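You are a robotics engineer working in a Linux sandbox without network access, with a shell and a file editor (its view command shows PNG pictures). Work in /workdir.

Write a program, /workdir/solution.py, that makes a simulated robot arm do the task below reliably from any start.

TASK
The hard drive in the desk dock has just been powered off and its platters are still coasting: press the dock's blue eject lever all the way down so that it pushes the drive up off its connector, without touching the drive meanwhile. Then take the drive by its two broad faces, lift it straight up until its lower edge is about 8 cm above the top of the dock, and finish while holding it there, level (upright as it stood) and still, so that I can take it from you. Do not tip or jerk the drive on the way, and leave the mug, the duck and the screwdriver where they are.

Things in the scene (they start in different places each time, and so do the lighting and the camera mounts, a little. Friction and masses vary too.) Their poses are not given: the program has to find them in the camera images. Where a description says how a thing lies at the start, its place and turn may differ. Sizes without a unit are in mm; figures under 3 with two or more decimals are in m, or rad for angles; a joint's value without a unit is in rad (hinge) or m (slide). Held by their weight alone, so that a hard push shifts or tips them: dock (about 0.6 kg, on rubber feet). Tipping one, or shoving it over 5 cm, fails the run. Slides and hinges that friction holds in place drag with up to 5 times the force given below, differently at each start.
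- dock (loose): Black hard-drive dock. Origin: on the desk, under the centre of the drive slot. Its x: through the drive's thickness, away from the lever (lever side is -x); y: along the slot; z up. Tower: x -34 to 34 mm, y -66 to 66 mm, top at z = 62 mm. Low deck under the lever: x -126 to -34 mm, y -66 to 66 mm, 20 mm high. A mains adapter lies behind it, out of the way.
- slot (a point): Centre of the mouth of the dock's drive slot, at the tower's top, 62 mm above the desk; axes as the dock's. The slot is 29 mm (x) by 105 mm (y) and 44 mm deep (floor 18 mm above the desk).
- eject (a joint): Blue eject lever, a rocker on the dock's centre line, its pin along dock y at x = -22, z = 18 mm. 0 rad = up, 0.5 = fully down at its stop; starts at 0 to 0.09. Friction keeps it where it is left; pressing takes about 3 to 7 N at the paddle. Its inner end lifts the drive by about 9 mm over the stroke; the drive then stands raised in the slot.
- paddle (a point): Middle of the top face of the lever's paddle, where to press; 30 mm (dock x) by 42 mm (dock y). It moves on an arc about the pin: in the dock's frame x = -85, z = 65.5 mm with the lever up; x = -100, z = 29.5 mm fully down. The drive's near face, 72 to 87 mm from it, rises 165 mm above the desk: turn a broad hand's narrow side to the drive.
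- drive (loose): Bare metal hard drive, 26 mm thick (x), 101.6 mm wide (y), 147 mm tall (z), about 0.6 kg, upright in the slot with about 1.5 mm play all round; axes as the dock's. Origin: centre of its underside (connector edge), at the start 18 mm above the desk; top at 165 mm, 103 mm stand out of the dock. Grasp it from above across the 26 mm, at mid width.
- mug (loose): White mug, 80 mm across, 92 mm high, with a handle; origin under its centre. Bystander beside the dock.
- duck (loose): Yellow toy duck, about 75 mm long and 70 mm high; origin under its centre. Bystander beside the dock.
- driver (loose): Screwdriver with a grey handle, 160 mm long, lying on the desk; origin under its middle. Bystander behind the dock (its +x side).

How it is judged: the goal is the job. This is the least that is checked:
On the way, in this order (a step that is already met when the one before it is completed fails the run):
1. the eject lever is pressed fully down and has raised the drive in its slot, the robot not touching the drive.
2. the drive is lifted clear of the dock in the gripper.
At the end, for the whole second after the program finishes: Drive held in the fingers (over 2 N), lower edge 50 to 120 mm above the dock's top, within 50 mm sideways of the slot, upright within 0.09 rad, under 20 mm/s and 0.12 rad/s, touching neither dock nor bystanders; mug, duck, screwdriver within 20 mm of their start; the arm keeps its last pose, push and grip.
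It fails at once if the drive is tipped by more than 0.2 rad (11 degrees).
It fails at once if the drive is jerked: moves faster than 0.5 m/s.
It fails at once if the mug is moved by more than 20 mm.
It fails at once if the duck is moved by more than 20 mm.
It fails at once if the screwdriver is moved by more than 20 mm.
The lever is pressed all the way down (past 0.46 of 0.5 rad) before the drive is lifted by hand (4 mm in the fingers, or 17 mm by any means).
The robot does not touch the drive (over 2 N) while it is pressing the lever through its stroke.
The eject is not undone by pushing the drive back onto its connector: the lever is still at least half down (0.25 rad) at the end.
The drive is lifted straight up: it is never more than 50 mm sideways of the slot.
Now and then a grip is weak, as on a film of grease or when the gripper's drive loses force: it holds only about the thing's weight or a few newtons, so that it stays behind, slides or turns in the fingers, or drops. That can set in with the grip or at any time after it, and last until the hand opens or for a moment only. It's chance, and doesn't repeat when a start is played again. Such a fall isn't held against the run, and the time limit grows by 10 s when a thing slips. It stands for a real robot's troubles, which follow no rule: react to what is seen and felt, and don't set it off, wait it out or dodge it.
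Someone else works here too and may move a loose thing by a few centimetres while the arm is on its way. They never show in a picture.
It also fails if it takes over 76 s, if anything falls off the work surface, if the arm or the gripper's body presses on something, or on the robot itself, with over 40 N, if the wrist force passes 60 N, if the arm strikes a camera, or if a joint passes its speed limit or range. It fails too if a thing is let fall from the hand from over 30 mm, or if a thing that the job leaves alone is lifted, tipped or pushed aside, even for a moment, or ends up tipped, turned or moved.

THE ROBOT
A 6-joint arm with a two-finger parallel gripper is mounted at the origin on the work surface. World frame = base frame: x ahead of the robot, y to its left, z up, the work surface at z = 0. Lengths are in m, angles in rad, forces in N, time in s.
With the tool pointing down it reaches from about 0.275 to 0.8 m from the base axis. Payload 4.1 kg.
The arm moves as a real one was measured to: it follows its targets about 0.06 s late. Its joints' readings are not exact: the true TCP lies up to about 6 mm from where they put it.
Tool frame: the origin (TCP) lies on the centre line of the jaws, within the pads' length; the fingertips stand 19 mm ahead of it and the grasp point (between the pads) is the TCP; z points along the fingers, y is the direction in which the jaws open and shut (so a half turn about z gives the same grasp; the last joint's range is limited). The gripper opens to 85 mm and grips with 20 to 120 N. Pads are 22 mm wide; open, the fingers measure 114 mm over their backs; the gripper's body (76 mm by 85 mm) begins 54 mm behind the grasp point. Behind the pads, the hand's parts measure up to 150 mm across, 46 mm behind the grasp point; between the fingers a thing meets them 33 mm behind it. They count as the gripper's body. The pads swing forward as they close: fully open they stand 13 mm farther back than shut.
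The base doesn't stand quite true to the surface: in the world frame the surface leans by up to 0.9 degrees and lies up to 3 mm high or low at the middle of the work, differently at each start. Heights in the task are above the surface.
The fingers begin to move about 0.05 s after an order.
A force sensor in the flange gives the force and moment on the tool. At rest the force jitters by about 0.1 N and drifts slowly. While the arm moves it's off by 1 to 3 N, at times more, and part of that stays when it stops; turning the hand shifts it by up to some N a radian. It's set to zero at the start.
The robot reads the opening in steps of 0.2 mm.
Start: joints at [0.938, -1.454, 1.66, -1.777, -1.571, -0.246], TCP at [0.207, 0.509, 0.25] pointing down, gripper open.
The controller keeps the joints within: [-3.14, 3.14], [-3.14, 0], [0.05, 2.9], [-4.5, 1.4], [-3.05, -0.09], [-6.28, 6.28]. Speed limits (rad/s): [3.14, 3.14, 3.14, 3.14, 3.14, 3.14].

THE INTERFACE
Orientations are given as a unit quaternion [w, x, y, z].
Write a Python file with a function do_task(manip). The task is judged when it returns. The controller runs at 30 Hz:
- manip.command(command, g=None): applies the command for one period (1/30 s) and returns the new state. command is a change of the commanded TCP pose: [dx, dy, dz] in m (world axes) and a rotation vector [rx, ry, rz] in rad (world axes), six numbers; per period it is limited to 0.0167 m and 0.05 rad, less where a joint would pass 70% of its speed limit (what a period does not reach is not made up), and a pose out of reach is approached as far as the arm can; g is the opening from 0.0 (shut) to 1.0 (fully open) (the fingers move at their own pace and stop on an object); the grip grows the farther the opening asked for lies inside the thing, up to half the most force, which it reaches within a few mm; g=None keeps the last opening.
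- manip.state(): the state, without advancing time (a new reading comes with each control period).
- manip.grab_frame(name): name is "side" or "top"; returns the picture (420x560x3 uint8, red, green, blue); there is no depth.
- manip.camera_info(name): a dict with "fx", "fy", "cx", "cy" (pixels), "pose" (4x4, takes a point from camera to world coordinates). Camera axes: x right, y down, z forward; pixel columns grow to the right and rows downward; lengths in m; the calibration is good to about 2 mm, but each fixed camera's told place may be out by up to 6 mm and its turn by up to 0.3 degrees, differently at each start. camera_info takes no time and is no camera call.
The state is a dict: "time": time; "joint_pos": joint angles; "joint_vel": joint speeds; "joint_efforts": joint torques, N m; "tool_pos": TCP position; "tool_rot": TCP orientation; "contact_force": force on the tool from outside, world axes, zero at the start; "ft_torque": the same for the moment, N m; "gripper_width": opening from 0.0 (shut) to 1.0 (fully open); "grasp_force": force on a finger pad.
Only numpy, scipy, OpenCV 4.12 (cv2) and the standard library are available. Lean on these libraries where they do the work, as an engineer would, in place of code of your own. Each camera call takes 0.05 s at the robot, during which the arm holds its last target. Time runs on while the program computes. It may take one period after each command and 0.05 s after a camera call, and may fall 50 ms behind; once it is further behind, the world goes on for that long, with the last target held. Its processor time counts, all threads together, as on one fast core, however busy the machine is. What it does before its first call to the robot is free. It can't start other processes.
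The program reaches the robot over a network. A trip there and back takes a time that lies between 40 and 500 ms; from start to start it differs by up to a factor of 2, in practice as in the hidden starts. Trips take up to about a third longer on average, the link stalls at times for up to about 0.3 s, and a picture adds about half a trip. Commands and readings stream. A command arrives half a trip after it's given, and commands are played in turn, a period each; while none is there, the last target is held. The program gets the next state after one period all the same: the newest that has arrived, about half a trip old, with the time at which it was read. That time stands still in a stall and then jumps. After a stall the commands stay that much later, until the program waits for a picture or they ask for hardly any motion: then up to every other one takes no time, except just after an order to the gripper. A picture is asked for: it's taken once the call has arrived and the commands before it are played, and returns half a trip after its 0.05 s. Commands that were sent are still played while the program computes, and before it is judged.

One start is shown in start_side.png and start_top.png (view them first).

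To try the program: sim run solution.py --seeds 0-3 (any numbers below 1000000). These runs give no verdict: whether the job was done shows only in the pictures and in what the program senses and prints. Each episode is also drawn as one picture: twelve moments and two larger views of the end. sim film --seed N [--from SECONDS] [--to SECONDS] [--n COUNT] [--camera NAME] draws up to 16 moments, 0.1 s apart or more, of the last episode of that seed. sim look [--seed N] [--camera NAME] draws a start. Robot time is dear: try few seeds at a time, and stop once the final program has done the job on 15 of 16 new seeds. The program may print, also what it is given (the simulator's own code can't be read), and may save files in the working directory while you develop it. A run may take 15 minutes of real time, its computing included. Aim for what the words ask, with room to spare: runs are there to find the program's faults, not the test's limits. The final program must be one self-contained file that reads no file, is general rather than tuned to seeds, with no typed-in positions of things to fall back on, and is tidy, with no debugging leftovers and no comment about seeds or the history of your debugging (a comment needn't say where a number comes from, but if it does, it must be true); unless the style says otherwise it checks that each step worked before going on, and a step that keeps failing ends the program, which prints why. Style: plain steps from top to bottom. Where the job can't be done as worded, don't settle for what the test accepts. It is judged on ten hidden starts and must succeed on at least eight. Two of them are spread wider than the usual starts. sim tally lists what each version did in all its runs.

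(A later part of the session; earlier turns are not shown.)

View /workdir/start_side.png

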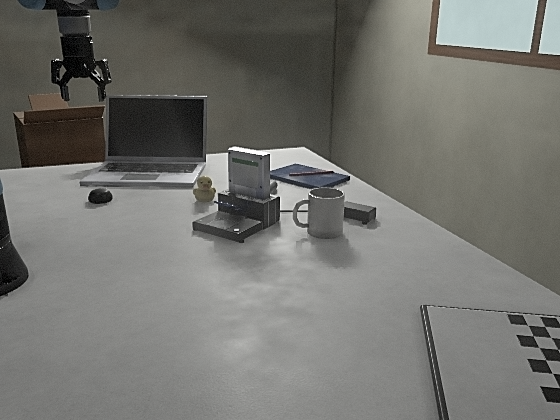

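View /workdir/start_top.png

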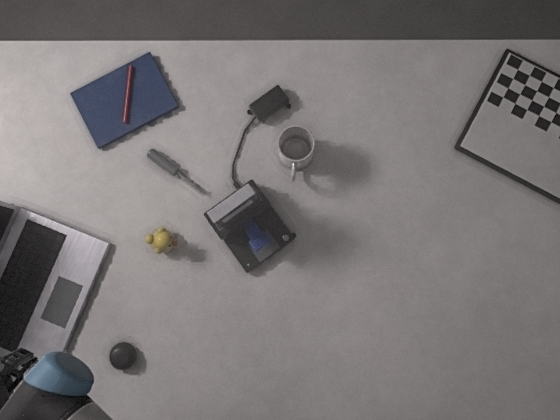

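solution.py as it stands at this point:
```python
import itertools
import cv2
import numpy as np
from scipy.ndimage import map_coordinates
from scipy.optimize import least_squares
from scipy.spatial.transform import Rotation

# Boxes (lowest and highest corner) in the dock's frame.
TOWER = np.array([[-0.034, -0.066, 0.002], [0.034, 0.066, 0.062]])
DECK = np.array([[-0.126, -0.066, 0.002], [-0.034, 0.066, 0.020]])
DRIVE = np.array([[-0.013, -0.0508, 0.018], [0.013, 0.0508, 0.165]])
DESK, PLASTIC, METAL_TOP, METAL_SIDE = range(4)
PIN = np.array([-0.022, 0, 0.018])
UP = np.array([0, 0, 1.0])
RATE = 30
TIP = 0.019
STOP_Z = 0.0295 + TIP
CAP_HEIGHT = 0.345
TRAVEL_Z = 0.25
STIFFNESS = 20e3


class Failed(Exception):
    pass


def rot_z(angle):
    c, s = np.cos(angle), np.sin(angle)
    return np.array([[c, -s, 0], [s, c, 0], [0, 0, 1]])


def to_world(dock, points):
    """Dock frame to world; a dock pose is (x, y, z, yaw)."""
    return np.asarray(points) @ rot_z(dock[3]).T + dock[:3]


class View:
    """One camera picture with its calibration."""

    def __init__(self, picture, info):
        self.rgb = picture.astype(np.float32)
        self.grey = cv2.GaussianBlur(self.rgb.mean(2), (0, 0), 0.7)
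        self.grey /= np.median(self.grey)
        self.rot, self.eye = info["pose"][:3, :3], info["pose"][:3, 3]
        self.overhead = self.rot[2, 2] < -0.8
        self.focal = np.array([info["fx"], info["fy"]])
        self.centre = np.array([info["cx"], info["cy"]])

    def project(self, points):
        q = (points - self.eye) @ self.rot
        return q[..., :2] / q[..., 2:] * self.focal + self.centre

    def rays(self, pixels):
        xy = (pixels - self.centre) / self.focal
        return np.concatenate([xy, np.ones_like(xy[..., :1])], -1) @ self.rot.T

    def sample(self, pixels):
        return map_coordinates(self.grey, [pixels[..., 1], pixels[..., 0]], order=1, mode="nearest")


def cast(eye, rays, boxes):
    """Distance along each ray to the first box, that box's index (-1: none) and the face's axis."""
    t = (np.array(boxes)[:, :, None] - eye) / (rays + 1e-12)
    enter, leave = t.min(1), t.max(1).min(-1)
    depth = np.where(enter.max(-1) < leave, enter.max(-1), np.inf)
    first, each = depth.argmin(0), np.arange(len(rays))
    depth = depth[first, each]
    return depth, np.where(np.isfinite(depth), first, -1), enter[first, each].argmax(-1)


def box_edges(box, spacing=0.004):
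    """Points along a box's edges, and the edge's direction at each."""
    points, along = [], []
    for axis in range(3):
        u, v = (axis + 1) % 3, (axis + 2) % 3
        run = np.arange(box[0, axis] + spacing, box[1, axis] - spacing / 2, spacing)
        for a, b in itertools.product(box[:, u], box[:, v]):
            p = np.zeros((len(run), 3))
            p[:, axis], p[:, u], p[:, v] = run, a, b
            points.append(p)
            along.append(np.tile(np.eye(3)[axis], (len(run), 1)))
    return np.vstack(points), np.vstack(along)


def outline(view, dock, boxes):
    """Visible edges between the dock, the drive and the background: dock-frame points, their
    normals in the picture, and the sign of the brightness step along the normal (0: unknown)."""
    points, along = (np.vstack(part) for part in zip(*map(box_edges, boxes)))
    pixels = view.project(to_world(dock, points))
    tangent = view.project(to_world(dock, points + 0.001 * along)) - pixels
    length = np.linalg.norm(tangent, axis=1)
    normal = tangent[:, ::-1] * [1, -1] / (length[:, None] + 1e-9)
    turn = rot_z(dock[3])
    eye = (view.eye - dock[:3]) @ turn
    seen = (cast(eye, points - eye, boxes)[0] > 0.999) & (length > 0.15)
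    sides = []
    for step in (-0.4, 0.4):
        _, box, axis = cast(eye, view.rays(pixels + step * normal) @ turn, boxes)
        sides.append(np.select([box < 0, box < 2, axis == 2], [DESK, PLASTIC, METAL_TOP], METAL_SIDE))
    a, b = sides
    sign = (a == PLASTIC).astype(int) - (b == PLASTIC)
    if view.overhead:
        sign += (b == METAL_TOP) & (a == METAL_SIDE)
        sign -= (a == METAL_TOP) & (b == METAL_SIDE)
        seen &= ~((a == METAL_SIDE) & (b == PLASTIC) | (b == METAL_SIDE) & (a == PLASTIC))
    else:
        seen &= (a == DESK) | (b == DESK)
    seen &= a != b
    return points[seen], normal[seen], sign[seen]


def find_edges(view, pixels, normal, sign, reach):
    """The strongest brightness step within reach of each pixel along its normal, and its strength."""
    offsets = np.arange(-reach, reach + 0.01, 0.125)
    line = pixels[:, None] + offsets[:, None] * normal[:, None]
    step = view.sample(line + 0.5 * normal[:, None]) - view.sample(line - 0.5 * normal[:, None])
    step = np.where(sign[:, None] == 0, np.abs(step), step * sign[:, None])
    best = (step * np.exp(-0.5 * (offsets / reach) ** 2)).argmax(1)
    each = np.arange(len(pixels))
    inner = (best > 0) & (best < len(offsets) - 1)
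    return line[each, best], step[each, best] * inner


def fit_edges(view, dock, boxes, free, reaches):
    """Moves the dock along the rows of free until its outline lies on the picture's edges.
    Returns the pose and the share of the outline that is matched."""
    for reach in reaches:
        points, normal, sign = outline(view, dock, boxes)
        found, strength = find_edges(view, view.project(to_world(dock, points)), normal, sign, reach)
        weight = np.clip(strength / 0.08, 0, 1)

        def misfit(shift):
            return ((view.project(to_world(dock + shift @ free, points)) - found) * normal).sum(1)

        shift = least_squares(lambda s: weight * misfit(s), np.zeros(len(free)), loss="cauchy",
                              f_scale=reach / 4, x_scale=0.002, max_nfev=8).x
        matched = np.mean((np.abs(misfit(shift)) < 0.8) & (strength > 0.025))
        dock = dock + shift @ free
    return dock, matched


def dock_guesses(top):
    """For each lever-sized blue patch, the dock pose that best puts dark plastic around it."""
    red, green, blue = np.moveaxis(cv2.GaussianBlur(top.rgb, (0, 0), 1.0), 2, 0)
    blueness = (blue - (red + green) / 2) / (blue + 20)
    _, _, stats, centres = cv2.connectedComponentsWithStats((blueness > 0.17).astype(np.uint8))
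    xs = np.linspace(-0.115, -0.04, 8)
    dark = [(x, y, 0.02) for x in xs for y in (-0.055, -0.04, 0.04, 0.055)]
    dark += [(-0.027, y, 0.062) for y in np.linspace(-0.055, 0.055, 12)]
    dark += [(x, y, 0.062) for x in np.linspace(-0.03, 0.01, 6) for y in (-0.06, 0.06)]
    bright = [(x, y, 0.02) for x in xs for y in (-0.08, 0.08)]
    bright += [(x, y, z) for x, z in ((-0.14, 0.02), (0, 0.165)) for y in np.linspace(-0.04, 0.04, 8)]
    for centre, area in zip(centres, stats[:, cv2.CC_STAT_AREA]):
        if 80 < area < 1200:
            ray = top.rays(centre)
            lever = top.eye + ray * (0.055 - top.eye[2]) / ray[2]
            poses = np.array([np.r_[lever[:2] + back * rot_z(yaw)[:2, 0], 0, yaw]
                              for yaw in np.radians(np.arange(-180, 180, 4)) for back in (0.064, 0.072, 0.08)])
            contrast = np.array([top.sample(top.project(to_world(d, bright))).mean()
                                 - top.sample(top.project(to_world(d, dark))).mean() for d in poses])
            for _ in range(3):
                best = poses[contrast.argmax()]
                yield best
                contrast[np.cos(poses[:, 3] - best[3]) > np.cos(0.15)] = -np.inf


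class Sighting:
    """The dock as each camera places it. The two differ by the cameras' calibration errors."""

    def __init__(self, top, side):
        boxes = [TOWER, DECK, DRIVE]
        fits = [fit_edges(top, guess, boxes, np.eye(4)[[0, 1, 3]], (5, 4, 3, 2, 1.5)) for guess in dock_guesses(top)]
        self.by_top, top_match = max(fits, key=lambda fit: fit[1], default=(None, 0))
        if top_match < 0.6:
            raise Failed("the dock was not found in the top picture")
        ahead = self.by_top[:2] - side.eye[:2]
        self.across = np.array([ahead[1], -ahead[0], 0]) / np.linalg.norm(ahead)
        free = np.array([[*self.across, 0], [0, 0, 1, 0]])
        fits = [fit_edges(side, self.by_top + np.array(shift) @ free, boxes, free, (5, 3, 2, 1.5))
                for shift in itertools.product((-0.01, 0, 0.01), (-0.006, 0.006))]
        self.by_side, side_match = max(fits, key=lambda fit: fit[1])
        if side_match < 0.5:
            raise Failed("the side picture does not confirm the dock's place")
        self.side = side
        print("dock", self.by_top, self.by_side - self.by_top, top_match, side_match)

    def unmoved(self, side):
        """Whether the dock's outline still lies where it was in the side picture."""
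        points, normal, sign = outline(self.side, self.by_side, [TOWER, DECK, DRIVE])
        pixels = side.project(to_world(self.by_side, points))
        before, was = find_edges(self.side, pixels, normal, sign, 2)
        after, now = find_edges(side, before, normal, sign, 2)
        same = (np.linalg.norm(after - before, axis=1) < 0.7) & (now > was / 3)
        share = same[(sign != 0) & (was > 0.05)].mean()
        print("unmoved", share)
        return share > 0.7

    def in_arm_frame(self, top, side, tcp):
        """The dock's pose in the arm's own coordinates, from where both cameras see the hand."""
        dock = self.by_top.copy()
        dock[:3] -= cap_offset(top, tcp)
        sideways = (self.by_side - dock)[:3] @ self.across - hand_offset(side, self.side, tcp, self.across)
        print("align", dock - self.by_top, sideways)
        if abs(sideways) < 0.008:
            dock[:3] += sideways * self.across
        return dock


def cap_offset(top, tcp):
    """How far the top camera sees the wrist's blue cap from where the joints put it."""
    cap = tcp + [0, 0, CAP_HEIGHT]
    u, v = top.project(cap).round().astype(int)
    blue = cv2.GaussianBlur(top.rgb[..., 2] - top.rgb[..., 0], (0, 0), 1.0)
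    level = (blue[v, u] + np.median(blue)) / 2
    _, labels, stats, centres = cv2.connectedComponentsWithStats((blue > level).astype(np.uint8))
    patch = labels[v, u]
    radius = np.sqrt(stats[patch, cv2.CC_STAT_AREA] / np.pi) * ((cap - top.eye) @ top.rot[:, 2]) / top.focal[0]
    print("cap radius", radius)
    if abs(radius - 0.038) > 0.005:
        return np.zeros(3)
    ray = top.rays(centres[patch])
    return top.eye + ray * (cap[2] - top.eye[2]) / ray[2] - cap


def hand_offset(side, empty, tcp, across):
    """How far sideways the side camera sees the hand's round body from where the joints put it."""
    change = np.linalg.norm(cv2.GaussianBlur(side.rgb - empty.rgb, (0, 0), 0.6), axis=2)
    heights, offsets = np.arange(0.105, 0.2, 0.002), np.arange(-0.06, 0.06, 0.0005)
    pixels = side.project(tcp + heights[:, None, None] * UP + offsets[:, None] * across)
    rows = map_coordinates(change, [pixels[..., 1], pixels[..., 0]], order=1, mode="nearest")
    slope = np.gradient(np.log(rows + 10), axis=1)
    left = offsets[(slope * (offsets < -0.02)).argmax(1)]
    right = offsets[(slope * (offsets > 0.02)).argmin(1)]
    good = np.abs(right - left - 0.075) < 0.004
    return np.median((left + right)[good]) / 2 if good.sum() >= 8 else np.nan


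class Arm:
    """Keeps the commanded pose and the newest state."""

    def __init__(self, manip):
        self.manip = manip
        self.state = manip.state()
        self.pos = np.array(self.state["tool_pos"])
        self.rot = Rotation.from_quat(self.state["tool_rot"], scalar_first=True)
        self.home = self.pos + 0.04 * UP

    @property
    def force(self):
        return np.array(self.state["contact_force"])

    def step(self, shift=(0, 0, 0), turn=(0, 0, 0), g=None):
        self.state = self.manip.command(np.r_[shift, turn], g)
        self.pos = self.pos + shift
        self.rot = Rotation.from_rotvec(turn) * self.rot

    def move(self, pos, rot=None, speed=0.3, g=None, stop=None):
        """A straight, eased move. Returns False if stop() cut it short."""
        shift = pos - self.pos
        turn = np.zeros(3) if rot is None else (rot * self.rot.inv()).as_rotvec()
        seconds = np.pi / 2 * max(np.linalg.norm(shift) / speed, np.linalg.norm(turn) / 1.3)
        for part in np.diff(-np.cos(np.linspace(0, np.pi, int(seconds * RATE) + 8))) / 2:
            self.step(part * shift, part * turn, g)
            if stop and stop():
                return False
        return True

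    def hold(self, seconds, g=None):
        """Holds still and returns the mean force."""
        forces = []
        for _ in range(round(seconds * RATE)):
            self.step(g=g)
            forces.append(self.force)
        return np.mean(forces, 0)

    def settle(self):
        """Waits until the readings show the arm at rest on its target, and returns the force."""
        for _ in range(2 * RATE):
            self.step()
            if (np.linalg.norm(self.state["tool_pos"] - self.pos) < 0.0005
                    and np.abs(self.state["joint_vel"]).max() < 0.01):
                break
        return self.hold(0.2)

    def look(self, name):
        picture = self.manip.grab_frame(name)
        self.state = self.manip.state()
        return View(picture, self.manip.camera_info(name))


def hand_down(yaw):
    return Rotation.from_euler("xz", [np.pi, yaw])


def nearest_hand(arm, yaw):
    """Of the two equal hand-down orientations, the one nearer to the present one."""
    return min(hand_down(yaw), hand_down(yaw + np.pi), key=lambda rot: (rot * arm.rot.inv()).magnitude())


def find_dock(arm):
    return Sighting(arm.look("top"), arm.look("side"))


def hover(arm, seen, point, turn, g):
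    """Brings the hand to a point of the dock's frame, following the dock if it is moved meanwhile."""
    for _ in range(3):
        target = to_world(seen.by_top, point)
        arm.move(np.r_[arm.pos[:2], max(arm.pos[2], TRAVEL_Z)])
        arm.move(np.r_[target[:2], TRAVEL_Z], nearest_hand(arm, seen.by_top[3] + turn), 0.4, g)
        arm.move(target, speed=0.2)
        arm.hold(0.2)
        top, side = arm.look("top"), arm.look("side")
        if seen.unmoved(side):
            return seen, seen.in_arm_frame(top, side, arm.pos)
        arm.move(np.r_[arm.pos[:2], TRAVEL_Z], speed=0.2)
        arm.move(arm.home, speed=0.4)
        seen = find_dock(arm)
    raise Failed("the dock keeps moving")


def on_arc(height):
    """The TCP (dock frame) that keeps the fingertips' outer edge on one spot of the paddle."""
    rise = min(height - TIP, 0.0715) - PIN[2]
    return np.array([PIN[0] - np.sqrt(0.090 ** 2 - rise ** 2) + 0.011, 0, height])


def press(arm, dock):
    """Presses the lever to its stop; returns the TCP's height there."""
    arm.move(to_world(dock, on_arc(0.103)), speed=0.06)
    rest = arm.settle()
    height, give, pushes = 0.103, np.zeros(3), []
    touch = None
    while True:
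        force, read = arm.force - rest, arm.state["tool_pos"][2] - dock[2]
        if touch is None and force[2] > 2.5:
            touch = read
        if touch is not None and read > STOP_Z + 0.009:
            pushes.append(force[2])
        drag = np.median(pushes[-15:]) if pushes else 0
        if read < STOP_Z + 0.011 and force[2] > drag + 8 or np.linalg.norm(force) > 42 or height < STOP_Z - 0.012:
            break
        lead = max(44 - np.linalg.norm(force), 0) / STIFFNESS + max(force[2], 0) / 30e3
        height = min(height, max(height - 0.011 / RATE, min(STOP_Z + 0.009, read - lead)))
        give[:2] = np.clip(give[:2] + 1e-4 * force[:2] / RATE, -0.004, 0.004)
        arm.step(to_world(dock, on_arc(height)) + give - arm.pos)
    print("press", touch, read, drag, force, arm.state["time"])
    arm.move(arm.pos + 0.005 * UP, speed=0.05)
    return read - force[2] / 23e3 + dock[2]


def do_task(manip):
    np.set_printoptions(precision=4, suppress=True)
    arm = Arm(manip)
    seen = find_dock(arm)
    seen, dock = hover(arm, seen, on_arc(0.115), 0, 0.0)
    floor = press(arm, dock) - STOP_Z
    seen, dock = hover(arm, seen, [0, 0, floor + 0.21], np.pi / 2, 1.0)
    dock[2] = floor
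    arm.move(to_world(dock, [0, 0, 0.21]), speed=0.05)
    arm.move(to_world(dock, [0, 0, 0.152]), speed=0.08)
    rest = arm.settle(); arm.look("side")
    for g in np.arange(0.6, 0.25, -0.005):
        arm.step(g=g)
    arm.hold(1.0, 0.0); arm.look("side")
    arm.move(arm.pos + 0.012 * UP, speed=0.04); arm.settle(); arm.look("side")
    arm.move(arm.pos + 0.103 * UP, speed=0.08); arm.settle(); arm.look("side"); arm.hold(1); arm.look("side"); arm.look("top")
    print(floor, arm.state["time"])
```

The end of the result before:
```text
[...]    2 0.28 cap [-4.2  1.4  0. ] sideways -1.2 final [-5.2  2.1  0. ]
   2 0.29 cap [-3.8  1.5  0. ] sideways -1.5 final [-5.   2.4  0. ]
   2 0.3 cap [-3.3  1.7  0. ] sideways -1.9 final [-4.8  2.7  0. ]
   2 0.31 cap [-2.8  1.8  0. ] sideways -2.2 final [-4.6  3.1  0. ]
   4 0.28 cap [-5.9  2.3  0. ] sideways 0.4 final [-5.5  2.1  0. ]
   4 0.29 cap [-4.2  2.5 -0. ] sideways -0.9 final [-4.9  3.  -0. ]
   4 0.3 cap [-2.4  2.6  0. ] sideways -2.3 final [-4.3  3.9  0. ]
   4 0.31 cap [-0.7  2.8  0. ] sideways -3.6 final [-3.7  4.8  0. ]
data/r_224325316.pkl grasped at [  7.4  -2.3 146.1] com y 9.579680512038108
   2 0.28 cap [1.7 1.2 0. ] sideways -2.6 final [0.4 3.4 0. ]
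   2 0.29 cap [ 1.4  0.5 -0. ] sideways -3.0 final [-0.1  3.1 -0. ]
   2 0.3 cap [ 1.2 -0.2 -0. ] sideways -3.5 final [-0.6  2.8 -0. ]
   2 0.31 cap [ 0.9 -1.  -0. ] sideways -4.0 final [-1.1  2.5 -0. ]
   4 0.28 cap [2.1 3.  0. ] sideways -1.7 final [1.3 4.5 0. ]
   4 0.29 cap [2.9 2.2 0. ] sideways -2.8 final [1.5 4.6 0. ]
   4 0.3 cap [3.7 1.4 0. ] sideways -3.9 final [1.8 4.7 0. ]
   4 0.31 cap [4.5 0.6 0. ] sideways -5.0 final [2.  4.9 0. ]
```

```bash
cd /workdir; cat > dev/rect.py <<'E'
import pickle,glob,sys; sys.path.insert(0,'.')
from solution import *
row=[]
for f in sys.argv[1:]:
    L,P=pickle.load(open(f,'rb')); S=Sighting(View(*P[0][2:4]),View(*P[1][2:4]))
    for k in (1,5,9):
        v=View(*P[k][2:4]); ys=np.arange(.06,-.06,-.0005); zs=np.arange(.31,.05,-.0005)
        p=np.stack(np.broadcast_arrays(-.013,ys[None],zs[:,None]),-1); px=v.project(to_world(S.by_side,p)).astype(np.float32)
        im=cv2.remap(v.rgb,px[...,0],px[...,1],cv2.INTER_LINEAR); row.append(im)
        g=(im[...,1]-(im[...,0]+im[...,2])/2); pr=g[:,50:190].mean(1); i=np.where(pr>(pr.max()+np.median(pr))/2)[0]; print(k,zs[i].min(),zs[i].max(),pr.max(),np.median(pr),pr.std())
cv2.imwrite('pics/z.png',np.hstack(row)[...,::-1])
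E
python3 dev/rect.py data/r_224330381.pkl data/r_224325644.pkl data/r_224325316.pkl
```

View /workdir/pics/z.png

```text
dock [0.4980449  0.21552125 0.         1.05069349] [ 0.00926737 -0.00212306 -0.00654255  0.        ] 0.9 0.9027777777777778
1 0.13749999999999984 0.14899999999999985 13.725478 1.0630982 2.5911539
5 0.14599999999999985 0.15749999999999986 13.355395 0.27529818 2.394887
9 0.26199999999999996 0.27249999999999996 8.014129 0.26695904 1.4012146
dock [0.52585    0.10161853 0.         0.32734677] [-0.00384521  0.00110898  0.00116601  0.        ] 0.9595959595959596 0.7793427230046949
1 0.13549999999999984 0.14849999999999985 12.898427 -1.9322352 3.8970997
5 0.14399999999999985 0.15599999999999986 12.021732 -0.14323033 3.0953803
9 0.26049999999999995 0.27149999999999996 6.3145614 0.20152414 1.1882209
dock [0.49849974 0.04118205 0.         0.75028241] [-0.00067316  0.00020334 -0.00716855  0.        ] 0.9797979797979798 0.6384976525821596
1 0.13699999999999984 0.14649999999999985 15.72199 3.2012749 2.800321
5 0.14449999999999985 0.15499999999999986 15.135801 0.77079207 2.5993884
9 0.25949999999999995 0.26999999999999996 9.169692 0.62165004 1.6787357
[ WARN:0@1.255] global loadsave.cpp:1063 imwrite_ Unsupported depth image for selected encoder is fallbacked to CV_8U.
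```

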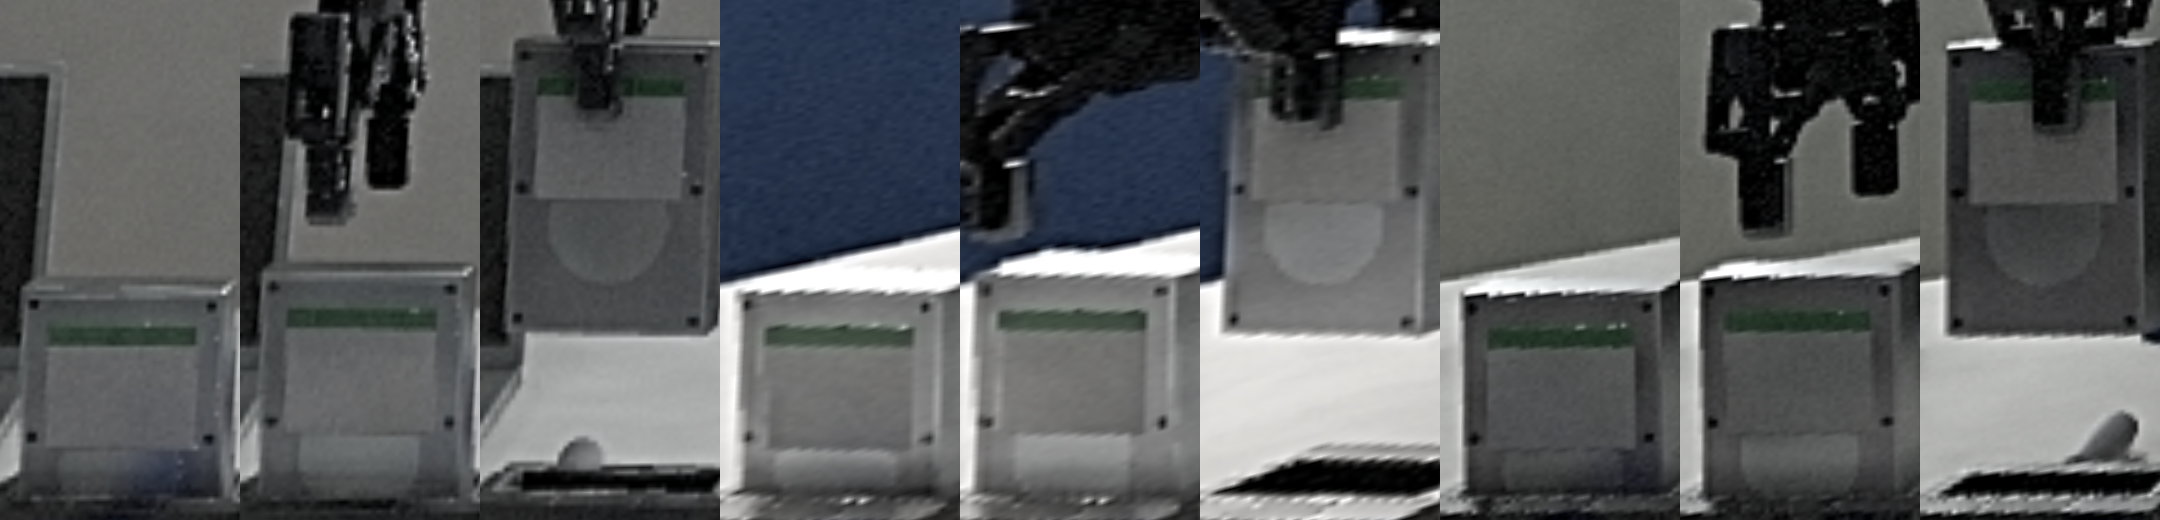

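```bash
cd /workdir; cat > solution.py <<'E'
"""Ejects the hard drive from its dock, lifts it straight out and holds it for the user.

The dock is found by fitting its outline in both cameras. The cameras also look at the hand,
which cancels most of their calibration errors. Lengths are in m, angles in rad, forces in N.
"""
import itertools

import cv2
import numpy as np
from scipy.ndimage import gaussian_filter1d, map_coordinates
from scipy.optimize import least_squares, minimize
from scipy.spatial.transform import Rotation

# The dock and the seated drive, in the dock's frame; boxes are (lowest, highest) corners.
TOWER = np.array([[-0.034, -0.066, 0.002], [0.034, 0.066, 0.062]])
DECK = np.array([[-0.126, -0.066, 0.002], [-0.034, 0.066, 0.020]])
DRIVE = np.array([[-0.013, -0.0508, 0.018], [0.013, 0.0508, 0.165]])
BOXES = [TOWER, DECK, DRIVE]
PIN_X, PIN_Z = -0.022, 0.018
STRIPE_Z = 0.142                    # the green stripe on the drive's label
GRASP_Z = 0.143                     # where the TCP takes the drive

# The drive's "rise" is its height above its seat.
EJECTED_RISE = 0.009
CLEAR_RISE = TOWER[1, 2] - DRIVE[0, 2]
FINAL_RISE = CLEAR_RISE + 0.08

# The robot.
RATE = 30
TIP = 0.019                         # fingertips ahead of the TCP
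OPENING = 0.085
CAP_HEIGHT = 0.295                  # the wrist's blue cap above the TCP
STIFFNESS = 17e3                    # N/m, arm and dock together, rounded up
SERVO_STIFFNESS = 30e3              # N/m, arm alone
STOP_Z = 0.0295 + TIP               # TCP above the desk with the lever at its stop
TRAVEL_Z = 0.25

UP = np.array([0.0, 0.0, 1.0])
BACKGROUND, PLASTIC, METAL_TOP, METAL_SIDE = range(4)


class Failed(Exception):
    """A step that cannot be completed."""


# ---------------------------------------------------------------- seeing

def rot_z(angle):
    c, s = np.cos(angle), np.sin(angle)
    return np.array([[c, -s, 0], [s, c, 0], [0, 0, 1]])


def to_world(dock, points):
    """Dock frame to world; a dock pose is (x, y, z, yaw)."""
    return np.asarray(points) @ rot_z(dock[3]).T + dock[:3]


def sample(image, pixels):
    return map_coordinates(image, [pixels[..., 1], pixels[..., 0]], order=1, mode="nearest")


class View:
    """One camera picture with its calibration."""

    def __init__(self, picture, info):
        self.rgb = picture.astype(np.float32)
        self.grey = cv2.GaussianBlur(self.rgb.mean(2), (0, 0), 0.7)
        self.grey /= np.median(self.grey)
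        pose = np.asarray(info["pose"])
        self.rot, self.eye = pose[:3, :3], pose[:3, 3]
        self.overhead = self.rot[2, 2] < -0.8
        self.focal = np.array([info["fx"], info["fy"]])
        self.centre = np.array([info["cx"], info["cy"]])

    def project(self, points):
        q = (points - self.eye) @ self.rot
        return q[..., :2] / q[..., 2:] * self.focal + self.centre

    def rays(self, pixels):
        xy = (pixels - self.centre) / self.focal
        return np.concatenate([xy, np.ones_like(xy[..., :1])], -1) @ self.rot.T

    def at_height(self, pixel, z):
        ray = self.rays(pixel)
        return self.eye + ray * (z - self.eye[2]) / ray[2]

    def step(self, pixels, normal):
        """The change of brightness over one pixel along the normal."""
        return sample(self.grey, pixels + normal / 2) - sample(self.grey, pixels - normal / 2)


def cast(eye, rays, boxes):
    """Distance along each ray to the first box, that box's index (-1: none) and the face's axis."""
    t = (np.array(boxes)[:, :, None] - eye) / (rays + 1e-12)
    enter, leave = t.min(1), t.max(1).min(-1)
    depth = np.where(enter.max(-1) < leave, enter.max(-1), np.inf)
    first, each = depth.argmin(0), np.arange(len(rays))
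    depth = depth[first, each]
    return depth, np.where(np.isfinite(depth), first, -1), enter[first, each].argmax(-1)


def visible_edges(view, dock, boxes, spacing=0.004):
    """Dock-frame points on the boxes' visible edges, and the edges' normals in the picture."""
    points, along = [], []
    for box, axis in itertools.product(boxes, range(3)):
        u, v = (axis + 1) % 3, (axis + 2) % 3
        run = np.arange(box[0, axis] + spacing, box[1, axis] - spacing / 2, spacing)
        for a, b in itertools.product(box[:, u], box[:, v]):
            edge = np.zeros((len(run), 3))
            edge[:, axis], edge[:, u], edge[:, v] = run, a, b
            points.append(edge)
            along.append(np.tile(np.eye(3)[axis], (len(run), 1)))
    points, along = np.vstack(points), np.vstack(along)
    tangent = view.project(to_world(dock, points + 0.001 * along)) - view.project(to_world(dock, points))
    length = np.linalg.norm(tangent, axis=1)
    eye = (view.eye - dock[:3]) @ rot_z(dock[3])
    seen = (cast(eye, points - eye, boxes)[0] > 0.999) & (length > 0.15)
    return points[seen], tangent[seen, ::-1] * [1, -1] / length[seen, None]


def outline(view, dock):
    """The edges that show reliably: points, normals and the sign of the brightness step (0: any)."""
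    points, normal = visible_edges(view, dock, BOXES)
    pixels, turn = view.project(to_world(dock, points)), rot_z(dock[3])
    sides = []
    for offset in (-0.4, 0.4):
        _, box, axis = cast((view.eye - dock[:3]) @ turn, view.rays(pixels + offset * normal) @ turn, BOXES)
        sides.append(np.select([box < 0, box < 2, axis == 2], [BACKGROUND, PLASTIC, METAL_TOP], METAL_SIDE))
    a, b = sides
    sign = (a == PLASTIC).astype(int) - (b == PLASTIC)
    keep = (a == BACKGROUND) | (b == BACKGROUND)
    if view.overhead:
        sign += (a == METAL_SIDE) & (b == METAL_TOP)
        sign -= (a == METAL_TOP) & (b == METAL_SIDE)
        keep |= (a == METAL_TOP) | (b == METAL_TOP)
    keep &= a != b
    return points[keep], normal[keep], sign[keep]


def find_edges(view, pixels, normal, sign, reach):
    """The strongest brightness step within reach of each pixel along its normal, and its strength."""
    offsets = np.arange(-reach, reach + 0.01, 0.125)
    line = pixels[:, None] + offsets[:, None] * normal[:, None]
    step = view.step(line, normal[:, None])
    step = np.where(sign[:, None] == 0, np.abs(step), step * sign[:, None])
    best = (step * np.exp(-0.5 * (offsets / reach) ** 2)).argmax(1)
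    each = np.arange(len(pixels))
    return line[each, best], step[each, best] * ((best > 0) & (best < len(offsets) - 1))


def fit_dock(view, dock, free):
    """Moves the dock along the rows of free until its outline lies on the picture's edges.
    Returns the pose and the share of the outline that is matched."""
    for reach in (5, 4, 3, 2, 1.5):
        points, normal, sign = outline(view, dock)
        found, strength = find_edges(view, view.project(to_world(dock, points)), normal, sign, reach)
        weight = np.clip(strength / 0.08, 0, 1)

        def misfit(shift):
            return ((view.project(to_world(dock + shift @ free, points)) - found) * normal).sum(1)

        shift = least_squares(lambda s: weight * misfit(s), np.zeros(len(free)), loss="cauchy",
                              f_scale=reach / 4, x_scale=0.002, max_nfev=8).x
        matched = np.mean((np.abs(misfit(shift)) < 0.8) & (strength > 0.025))
        dock = dock + shift @ free
    return dock, matched


def dock_guesses(top):
    """For each lever-sized blue patch, the dock poses that best put dark plastic around it."""
    red, green, blue = np.moveaxis(cv2.GaussianBlur(top.rgb, (0, 0), 1.0), 2, 0)
    mask = (blue - (red + green) / 2) / (blue + 20) > 0.17
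    _, _, stats, centres = cv2.connectedComponentsWithStats(mask.astype(np.uint8))
    xs = np.linspace(-0.115, -0.04, 8)
    dark = [(x, y, 0.02) for x in xs for y in (-0.055, -0.04, 0.04, 0.055)]
    dark += [(-0.027, y, 0.062) for y in np.linspace(-0.055, 0.055, 12)]
    dark += [(x, y, 0.062) for x in np.linspace(-0.03, 0.01, 6) for y in (-0.06, 0.06)]
    bright = [(x, y, 0.02) for x in xs for y in (-0.08, 0.08)]
    bright += [(x, y, z) for x, z in ((-0.14, 0.02), (0, 0.165)) for y in np.linspace(-0.04, 0.04, 8)]
    dark, bright = np.array(dark), np.array(bright)
    for centre, area in zip(centres, stats[:, cv2.CC_STAT_AREA]):
        if not 80 < area < 1200:
            continue
        lever = top.at_height(centre, 0.05)
        poses = np.array([np.r_[lever[:2] + back * rot_z(yaw)[:2, 0], 0, yaw]
                          for yaw in np.radians(np.arange(-180, 180, 4)) for back in (0.068, 0.076, 0.084)])
        contrast = np.array([sample(top.grey, top.project(to_world(pose, bright))).mean()
                             - sample(top.grey, top.project(to_world(pose, dark))).mean() for pose in poses])
        for _ in range(3):
            best = poses[contrast.argmax()]
            yield best
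            contrast[np.cos(poses[:, 3] - best[3]) > np.cos(0.15)] = -np.inf


def cap_offset(top, tcp):
    """How far the top camera sees the wrist's cap from where the joints put it (zero if unseen)."""
    cap = tcp + CAP_HEIGHT * UP
    blue = cv2.GaussianBlur(top.rgb[..., 2] - top.rgb[..., 0], (0, 0), 1.0)
    u, v = np.clip(top.project(cap).round().astype(int), 0, np.array(blue.shape[::-1]) - 1)
    mask = blue > (blue[v, u] + np.median(blue)) / 2
    _, labels, stats, centres = cv2.connectedComponentsWithStats(mask.astype(np.uint8))
    patch = labels[v, u]
    metres_per_pixel = (cap - top.eye) @ top.rot[:, 2] / top.focal[0]
    if abs(np.sqrt(stats[patch, cv2.CC_STAT_AREA] / np.pi) * metres_per_pixel - 0.038) > 0.004:
        return np.zeros(3)
    return top.at_height(centres[patch], cap[2]) - cap


def hand_offset(side, empty, tcp, across):
    """How far sideways the side camera sees the hand's round body from where the joints put it
    (nan if unseen); empty is a picture without the hand."""
    change = np.linalg.norm(cv2.GaussianBlur(side.rgb - empty.rgb, (0, 0), 0.6), axis=2)
    heights, offsets = np.arange(0.105, 0.2, 0.002), np.arange(-0.06, 0.06, 0.0005)
    rows = sample(change, side.project(tcp + heights[:, None, None] * UP + offsets[:, None] * across))
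    slope = np.gradient(np.log(rows + 10), axis=1)
    left = offsets[(slope * (offsets < -0.02)).argmax(1)]
    right = offsets[(slope * (offsets > 0.02)).argmin(1)]
    good = np.abs(right - left - 0.075) < 0.004
    return np.median((left + right)[good]) / 2 if good.sum() >= 8 else np.nan


class Sighting:
    """The dock as each camera places it. The two differ by the cameras' calibration errors."""

    def __init__(self, top, side):
        fits = [fit_dock(top, guess, np.eye(4)[[0, 1, 3]]) for guess in dock_guesses(top)]
        self.by_top, top_match = max(fits, key=lambda fit: fit[1], default=(None, 0))
        if top_match < 0.6:
            raise Failed("the dock is not found in the top picture")
        ahead = self.by_top[:2] - side.eye[:2]
        self.across = np.array([ahead[1], -ahead[0], 0]) / np.linalg.norm(ahead)
        free = np.array([[*self.across, 0], [*UP, 0]])
        fits = [fit_dock(side, self.by_top + np.array(shift) @ free, free)
                for shift in itertools.product((-0.01, 0, 0.01), (-0.006, 0.006))]
        self.by_side, side_match = max(fits, key=lambda fit: fit[1])
        if side_match < 0.45:
            raise Failed("the side picture does not confirm the dock's place")
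        self.side = side
        print("dock", self.by_top, self.by_side - self.by_top, top_match, side_match)  #DBG

    def unmoved(self, side):
        """Whether the dock's outline still lies where it was in the side picture."""
        points, normal, sign = outline(self.side, self.by_side)
        before, was = find_edges(self.side, side.project(to_world(self.by_side, points)), normal, sign, 2)
        after, now = find_edges(side, before, normal, sign, 2)
        same = (np.linalg.norm(after - before, axis=1) < 0.7) & (now > was / 3)
        print("unmoved", same[(sign != 0) & (was > 0.05)].mean())  #DBG
        return same[(sign != 0) & (was > 0.05)].mean() > 0.75

    def for_arm(self, top, side, tcp):
        """The dock's pose in the arm's own coordinates, from where the cameras see the hand."""
        dock = self.by_top.copy()
        dock[:3] -= cap_offset(top, tcp)
        sideways = (self.by_side - dock)[:3] @ self.across - hand_offset(side, self.side, tcp, self.across)
        print("align", dock - self.by_top, sideways)  #DBG
        if abs(sideways) < 0.008:
            dock[:3] += 0.7 * sideways * self.across
        return dock

    def drive_rise(self, side):
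        """The drive's height above its seat, from its label's green stripe."""
        red, green, blue = np.moveaxis(side.rgb, 2, 0)
        rises, ys = np.arange(-0.02, 0.17, 0.0005), np.arange(-0.04, 0.04, 0.002)
        face = np.stack(np.broadcast_arrays(DRIVE[0, 0], ys, STRIPE_Z + rises[:, None]), -1)
        rows = sample(green - np.maximum(red, blue), side.project(to_world(self.by_side, face))).mean(1)
        stripe = gaussian_filter1d(rows, 6) - gaussian_filter1d(rows, 24)
        print("  rise", round(rises[stripe.argmax()], 4), stripe.max())  #DBG
        if stripe.max() < 0.8:
            raise Failed("the drive is not seen standing in or above the slot")
        return rises[stripe.argmax()]

    def drive_tilt(self, side, rise):
        """The turn of the lifted drive about the dock's x axis, from its edges."""
        dock = self.by_side + [0, 0, rise, 0]
        points, normal = visible_edges(side, dock, [DRIVE])
        clear = ((points[:, 2] < DRIVE[1, 2] - 0.003) | (np.abs(points[:, 1]) > 0.03)) \
            & (points[:, 2] + rise > TOWER[1, 2] + 0.015)
        arms, normal = points[clear] - GRASP_Z * UP, normal[clear]

        def cost(poses):
            """Rows of poses: sideways and upward shift in mm, tilt in 0.01 rad."""
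            turned = arms @ Rotation.from_euler("x", poses[:, 2:] / 100).as_matrix().transpose(0, 2, 1)
            shifts = poses[:, None, :2] / 1000 @ np.array([self.across, UP])
            pixels = side.project(to_world(dock, turned + GRASP_Z * UP) + shifts)
            return -np.sqrt(np.abs(side.step(pixels, normal)) + 0.01).mean(1)

        grid = np.array(list(itertools.product(np.arange(-9, 9.1, 1.5), (-3, -1, 1, 3), np.arange(-20, 21, 2))))
        start = grid[cost(grid).argmin()]
        best = minimize(lambda pose: cost(pose[None])[0], start, method="Nelder-Mead",
                        options={"initial_simplex": start + np.eye(4, 3), "xatol": 0.1, "fatol": 1e-3})
        print("  tilt", best.x, best.fun)  #DBG
        return best.x[2] / 100


# ---------------------------------------------------------------- moving

class Arm:
    """Keeps the commanded pose and the newest state."""

    def __init__(self, manip):
        self.manip = manip
        self.state = manip.state()
        self.pos = np.array(self.state["tool_pos"])
        self.rot = Rotation.from_quat(self.state["tool_rot"], scalar_first=True)
        self.home = self.pos

    @property
    def force(self):
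        return np.array(self.state["contact_force"])

    @property
    def width(self):
        return self.state["gripper_width"] * OPENING

    def step(self, shift=(0, 0, 0), turn=(0, 0, 0), g=None):
        self.state = self.manip.command(np.r_[shift, turn], g)
        self.pos = self.pos + shift
        self.rot = Rotation.from_rotvec(turn) * self.rot

    def move(self, pos, speed, rot=None, turn_speed=1.3, g=None, stop=None):
        """A straight, eased move. Returns False if stop() cut it short."""
        shift = pos - self.pos
        turn = np.zeros(3) if rot is None else (rot * self.rot.inv()).as_rotvec()
        seconds = np.pi / 2 * max(np.linalg.norm(shift) / speed, np.linalg.norm(turn) / turn_speed)
        if seconds < 0.001:
            return True
        for part in np.diff(-np.cos(np.linspace(0, np.pi, int(seconds * RATE) + 6))) / 2:
            self.step(part * shift, part * turn, g)
            if stop and stop():
                return False
        return True

    def hold(self, seconds, g=None):
        """Holds still and returns the mean force."""
        forces = []
        for _ in range(round(seconds * RATE)):
            self.step(g=g)
            forces.append(self.force)
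        return np.mean(forces, 0)

    def wait_for(self, done, seconds, g=None):
        for _ in range(round(seconds * RATE)):
            self.step(g=g)
            if done():
                return True
        return False

    def settle(self):
        """Waits until the readings show the arm at rest on its target, and returns the force."""
        self.wait_for(lambda: abs(self.state["tool_pos"][2] - self.pos[2]) < 0.001
                      and np.abs(self.state["joint_vel"]).max() < 0.012, 1.5)
        return self.hold(0.2)

    def lowest_safe(self, force, limit):
        """The lowest target that keeps the force under limit even if the hand has just met
        something rigid. It holds however late the readings are."""
        spare = max(limit - np.linalg.norm(force), 0)
        return self.state["tool_pos"][2] - spare / STIFFNESS - max(force[2], 0) / SERVO_STIFFNESS

    def look(self, name):
        picture = self.manip.grab_frame(name)
        self.state = self.manip.state()
        return View(picture, self.manip.camera_info(name))

    def pointing_down(self, yaw):
        """Of the two equal hand-down orientations, the one nearer to the present one."""
        both = [Rotation.from_euler("xz", [np.pi, yaw + half]) for half in (0, np.pi)]
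        return min(both, key=lambda rot: (rot * self.rot.inv()).magnitude())


# ---------------------------------------------------------------- the steps

def find_dock(arm):
    """Looks for the dock from where the arm hides nothing."""
    arm.move(np.r_[arm.pos[:2], max(arm.pos[2], TRAVEL_Z)], 0.2)
    arm.move(arm.home, 0.45)
    for tries_left in (2, 1, 0):
        try:
            return Sighting(arm.look("top"), arm.look("side"))
        except Failed:
            if not tries_left:
                raise


def hover(arm, seen, point, turn, g):
    """Brings the hand to a point of the dock's frame, starting over if the dock has been moved.
    Returns the sighting, the dock's pose for the arm and the drive's rise."""
    for _ in range(3):
        target = to_world(seen.by_top, point)
        arm.move(np.r_[arm.pos[:2], max(arm.pos[2], TRAVEL_Z)], 0.2)
        arm.move(np.r_[target[:2], TRAVEL_Z], 0.4, arm.pointing_down(seen.by_top[3] + turn), g=g)
        arm.move(target, 0.2)
        arm.hold(0.2, g)
        top, side = arm.look("top"), arm.look("side")
        if seen.unmoved(side):
            return seen, seen.for_arm(top, side, arm.pos), seen.drive_rise(side)
        print("The dock has moved; looking again.")
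        seen = find_dock(arm)
    raise Failed("the dock keeps moving")


def on_arc(height):
    """The TCP (dock frame) that keeps the fingertips' outer edge on one spot of the paddle."""
    above_pin = min(height - TIP, 0.0715) - PIN_Z
    return np.array([PIN_X - np.sqrt(0.090 ** 2 - above_pin ** 2) + 0.011, 0, height])


def press_lever(arm, dock):
    """Follows the paddle down until the stop is felt. Returns the desk's height in the arm's
    coordinates, or None if no stop was felt where it should be."""
    height, near_stop = 0.103, STOP_Z + 0.010
    arm.move(to_world(dock, on_arc(height)), 0.06)
    rest = arm.settle()
    give, drags, desk = np.zeros(3), [], None
    deadline = arm.state["time"] + 25
    while height > STOP_Z - 0.013 and arm.state["time"] < deadline:
        force, read = arm.force - rest, arm.state["tool_pos"][2]
        if read > near_stop and force[2] > 2.5:
            drags.append(force[2])
        stop_force = np.clip(np.median(drags[-15:]) + 9, 18, 39) if drags else 32
        if force[2] > stop_force and read < near_stop + 0.002:
            desk = read + 0.0004 - STOP_Z
            break
        if np.linalg.norm(force) > 42:
            break
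        lowest = min(near_stop, arm.lowest_safe(force, 44))
        height = np.clip(lowest, height - 0.011 / RATE, height)
        give[:2] = np.clip(give[:2] + 1e-4 * force[:2] / RATE, -0.004, 0.004)
        arm.step(to_world(dock, on_arc(height)) + give - arm.pos)
    print("press", desk, stop_force, len(drags), force, arm.state["time"])  #DBG
    arm.move(arm.pos + 0.005 * UP, 0.05)
    return desk


def grasp_drive(arm, dock, rise):
    """Lowers the open hand around the drive and shuts it, giving way so as not to shove the dock.
    Returns the force reading of the empty hand, or None if the drive is not held."""
    target = to_world(dock, (GRASP_Z + rise) * UP)
    arm.move(np.r_[target[:2], arm.pos[2]], 0.05)
    before = arm.force
    if not arm.move(target, 0.06, stop=lambda: arm.force[2] - before[2] > 8):
        return None
    arm.hold(0.3, 0.048 / OPENING)
    rest = arm.settle()
    jaws, width = rot_z(dock[3])[:, 0], 0.048
    for _ in range(7 * RATE):
        force = arm.force - rest
        push = force @ jaws
        if abs(push) > 1.5:
            shift = np.sign(push) * 0.002 * jaws
        else:
            shift, width = np.zeros(3), width - 0.008 / RATE
        if force[2] > 4:
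            shift = shift + 0.0007 * UP
        arm.step(shift / RATE, g=width / OPENING)
        if width < 0.022:
            break
    arm.wait_for(lambda: arm.state["grasp_force"] > 40, 1.5, g=0.0)
    print("grasp", (arm.pos - target) @ rot_z(dock[3]), (arm.force - rest) @ rot_z(dock[3]), arm.width, arm.state["grasp_force"], arm.state["time"])  #DBG
    return rest if abs(arm.width - 0.026) < 0.004 and arm.state["grasp_force"] > 25 else None


def lift_drive(arm, seen, dock, rise, rest):
    """Lifts the drive, first a little within the slot, and levels it. Returns whether it is
    held still at the final height."""
    def grip_lost():
        return arm.width < 0.02 or arm.state["grasp_force"] < 15

    arm.move(arm.pos + 0.014 * UP, 0.03, stop=grip_lost)
    force = arm.settle() - rest
    lifted = seen.drive_rise(arm.look("side"))
    print("test", force @ rot_z(dock[3]), lifted - rise, arm.state["grasp_force"])  #DBG
    if grip_lost() or lifted < rise + 0.010:
        return False

    if not arm.move(arm.pos + (FINAL_RISE - lifted) * UP, 0.07, stop=grip_lost):
        return False
    for _ in range(4):
        arm.hold(0.2)
        first = arm.look("side")
        arm.hold(0.3)
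        second = arm.look("side")
        if grip_lost():
            return False
        rises = [seen.drive_rise(side) for side in (first, second)]
        tilts = [seen.drive_tilt(side, up) for side, up in zip((first, second), rises)]
        print("top", (arm.force - rest) @ rot_z(dock[3]), arm.state["grasp_force"], arm.state["time"])  #DBG
        if rises[1] < FINAL_RISE - 0.025 or rises[0] - rises[1] > 0.0012:
            return False
        tilt = np.mean(tilts)
        if abs(tilt) < 0.025 and abs(rises[1] - FINAL_RISE) < 0.006:
            return True
        level = Rotation.from_rotvec(-np.clip(tilt, -0.1, 0.1) * rot_z(dock[3])[:, 0]) * arm.rot
        arm.move(arm.pos + (FINAL_RISE - rises[1]) * UP, 0.04, level, turn_speed=0.15)
    return False


def put_back(arm, seen, rest):
    """Sets the drive down in its slot if it is still in the fingers, and opens the hand."""
    if arm.width > 0.02:
        seat = arm.pos[2] - seen.drive_rise(arm.look("side"))
        for quick_to, careful_to in ((CLEAR_RISE + 0.004, CLEAR_RISE - 0.004),
                                     (EJECTED_RISE + 0.003, EJECTED_RISE - 0.002)):
            arm.move(np.r_[arm.pos[:2], min(arm.pos[2], seat + quick_to)], 0.08)
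            while arm.pos[2] > seat + careful_to and arm.force[2] - rest[2] < 0:
                arm.step(np.clip(arm.lowest_safe(arm.force - rest, 25) - arm.pos[2], -0.008 / RATE, 0) * UP)
            if arm.pos[2] > seat + careful_to:
                break
    if not arm.wait_for(lambda: arm.width > 0.06, 3, g=1.0):
        raise Failed("the hand does not open")


def eject_and_lift(arm):
    seen = find_dock(arm)
    desk, ejected = 0.0, False
    for _ in range(4):
        # 1. Press the lever with the shut fingers, the hand's narrow side to the drive.
        if not ejected:
            seen, dock, _ = hover(arm, seen, on_arc(0.115), 0, 0.0)
            felt = press_lever(arm, dock)
            if felt is None:
                print("The lever's stop was not felt; trying again.")
                seen = find_dock(arm)
                continue
            desk = felt

        # 2. Go above the drive and check that it stands raised.
        seen, dock, rise = hover(arm, seen, (desk + 0.205) * UP, np.pi / 2, 1.0)
        dock[2] = desk
        ejected = rise > EJECTED_RISE - 0.003
        if not ejected:
            print("The drive is not raised; pressing again.")
            continue

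        # 3. Take it by its broad faces and lift it.
        rest = grasp_drive(arm, dock, rise)
        if rest is None:
            print("No firm grip on the drive; trying again.")
            arm.wait_for(lambda: arm.width > 0.06, 3, g=1.0)
        elif lift_drive(arm, seen, dock, rise, rest):
            return
        else:
            print("The drive slipped; taking it again.")
            put_back(arm, seen, rest)
    raise Failed("no attempts are left")


def do_task(manip):
    np.set_printoptions(precision=4, suppress=True)  #DBG
    try:
        eject_and_lift(Arm(manip))
        print("The drive is out and held for you.")
    except Failed as reason:
        print(f"Stopped: {reason}.")
E
cat > dev/tt.py <<'E'
import pickle,glob,sys,time; sys.path.insert(0,'.')
from solution import *
np.set_printoptions(precision=4,suppress=True)
for f in sys.argv[1:]:
    L,P=pickle.load(open(f,'rb')); S=Sighting(View(*P[0][2:4]),View(*P[1][2:4]))
    for p in P:
        if p[1]=='side':
            v=View(*p[2:4]); t=time.time(); S.drive_tilt(v,S.drive_rise(v))
    print(time.time()-t)
E
python3 dev/tt.py data/r_*
```

```text
dock [0.4985 0.0412 0.     0.7504] [-0.0007  0.0002 -0.0072  0.    ] 0.9797979797979798 0.6431924882629108
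  rise 0.0 6.4114985
  tilt [-0.4184 -1.2697 -1.5556] -0.5247498154640198
  rise -0.0005 1.9752576
  tilt [-0.7134 -0.7194 -1.2371] -0.43221384286880493
  rise 0.008 6.190935
  tilt [-0.5341 -0.4254 -1.2933] -0.5197497010231018
  rise 0.008 3.728144
  tilt [-0.5712 -0.7102 -1.707 ] -0.4955976903438568
  rise 0.01 3.7689528
  tilt [ 1.3555 -1.1354 -1.0238] -0.4697677195072174
  rise 0.021 4.076049
  tilt [ 1.2068 -1.5328 -0.1764] -0.4511108994483948
  rise 0.1225 3.9635072
  tilt [1.8757 1.1974 0.8727] -0.4631574749946594
  rise 0.1225 4.04078
  tilt [1.889  1.2062 1.0243] -0.4642329812049866
0.03429579734802246
dock [0.5259 0.1016 0.     0.3272] [-0.0038  0.0011  0.0012  0.    ] 0.9595959595959596 0.7699530516431925
  rise 0.0 5.5287933
  tilt [-0.0083  0.8223  2.1438] -0.5617491602897644
  rise 0.0 3.8444607
  tilt [0.212  1.0503 3.9392] -0.4871615171432495
  rise 0.008 5.2531886
  tilt [-1.9807  0.5417  1.8741] -0.5917957425117493
  rise 0.008 4.276993
  tilt [-2.446   0.7505  0.7304] -0.5244305729866028
  rise 0.0105 2.4293242
  tilt [ 2.2522 -0.6241  2.2277] -0.48025187849998474
  rise 0.0215 2.845249
  tilt [ 2.2425 -0.5631  1.7108] -0.4968470633029938
  rise 0.124 2.83393
  tilt [1.5786 0.0183 2.2799] -0.4384599030017853
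  rise 0.124 2.8356762
  tilt [1.6599 0.0632 2.372 ] -0.4372330605983734
0.032083749771118164
dock [0.498  0.2155 0.     1.0508] [ 0.0093 -0.0021 -0.0066  0.    ] 0.8956521739130435 0.9027777777777778
  rise 0.001 5.629005
  tilt [ 1.2639 -2.7132  3.6204] -0.41559529304504395
  rise 0.0005 1.5958185
  tilt [ 0.9782 -3.7562  1.3983] -0.3718527555465698
  rise 0.0095 5.7480555
  tilt [ 0.2622 -0.1766  0.0311] -0.41487136483192444
  rise 0.009 3.3961473
  tilt [ 0.2824  0.3855 -0.0083] -0.4144790768623352
  rise 0.0135 3.6829786
  tilt [ 4.6309 -1.1534  2.1443] -0.38847288489341736
  rise 0.023 3.3483102
  tilt [ 4.6291 -2.5355  2.2565] -0.3973882794380188
  rise 0.125 3.817714
  tilt [ 5.7655 -0.9452  2.9372] -0.41365325450897217
  rise 0.125 3.826196
  tilt [ 5.7863 -0.9457  2.8765] -0.4118000864982605
0.028193950653076172
```

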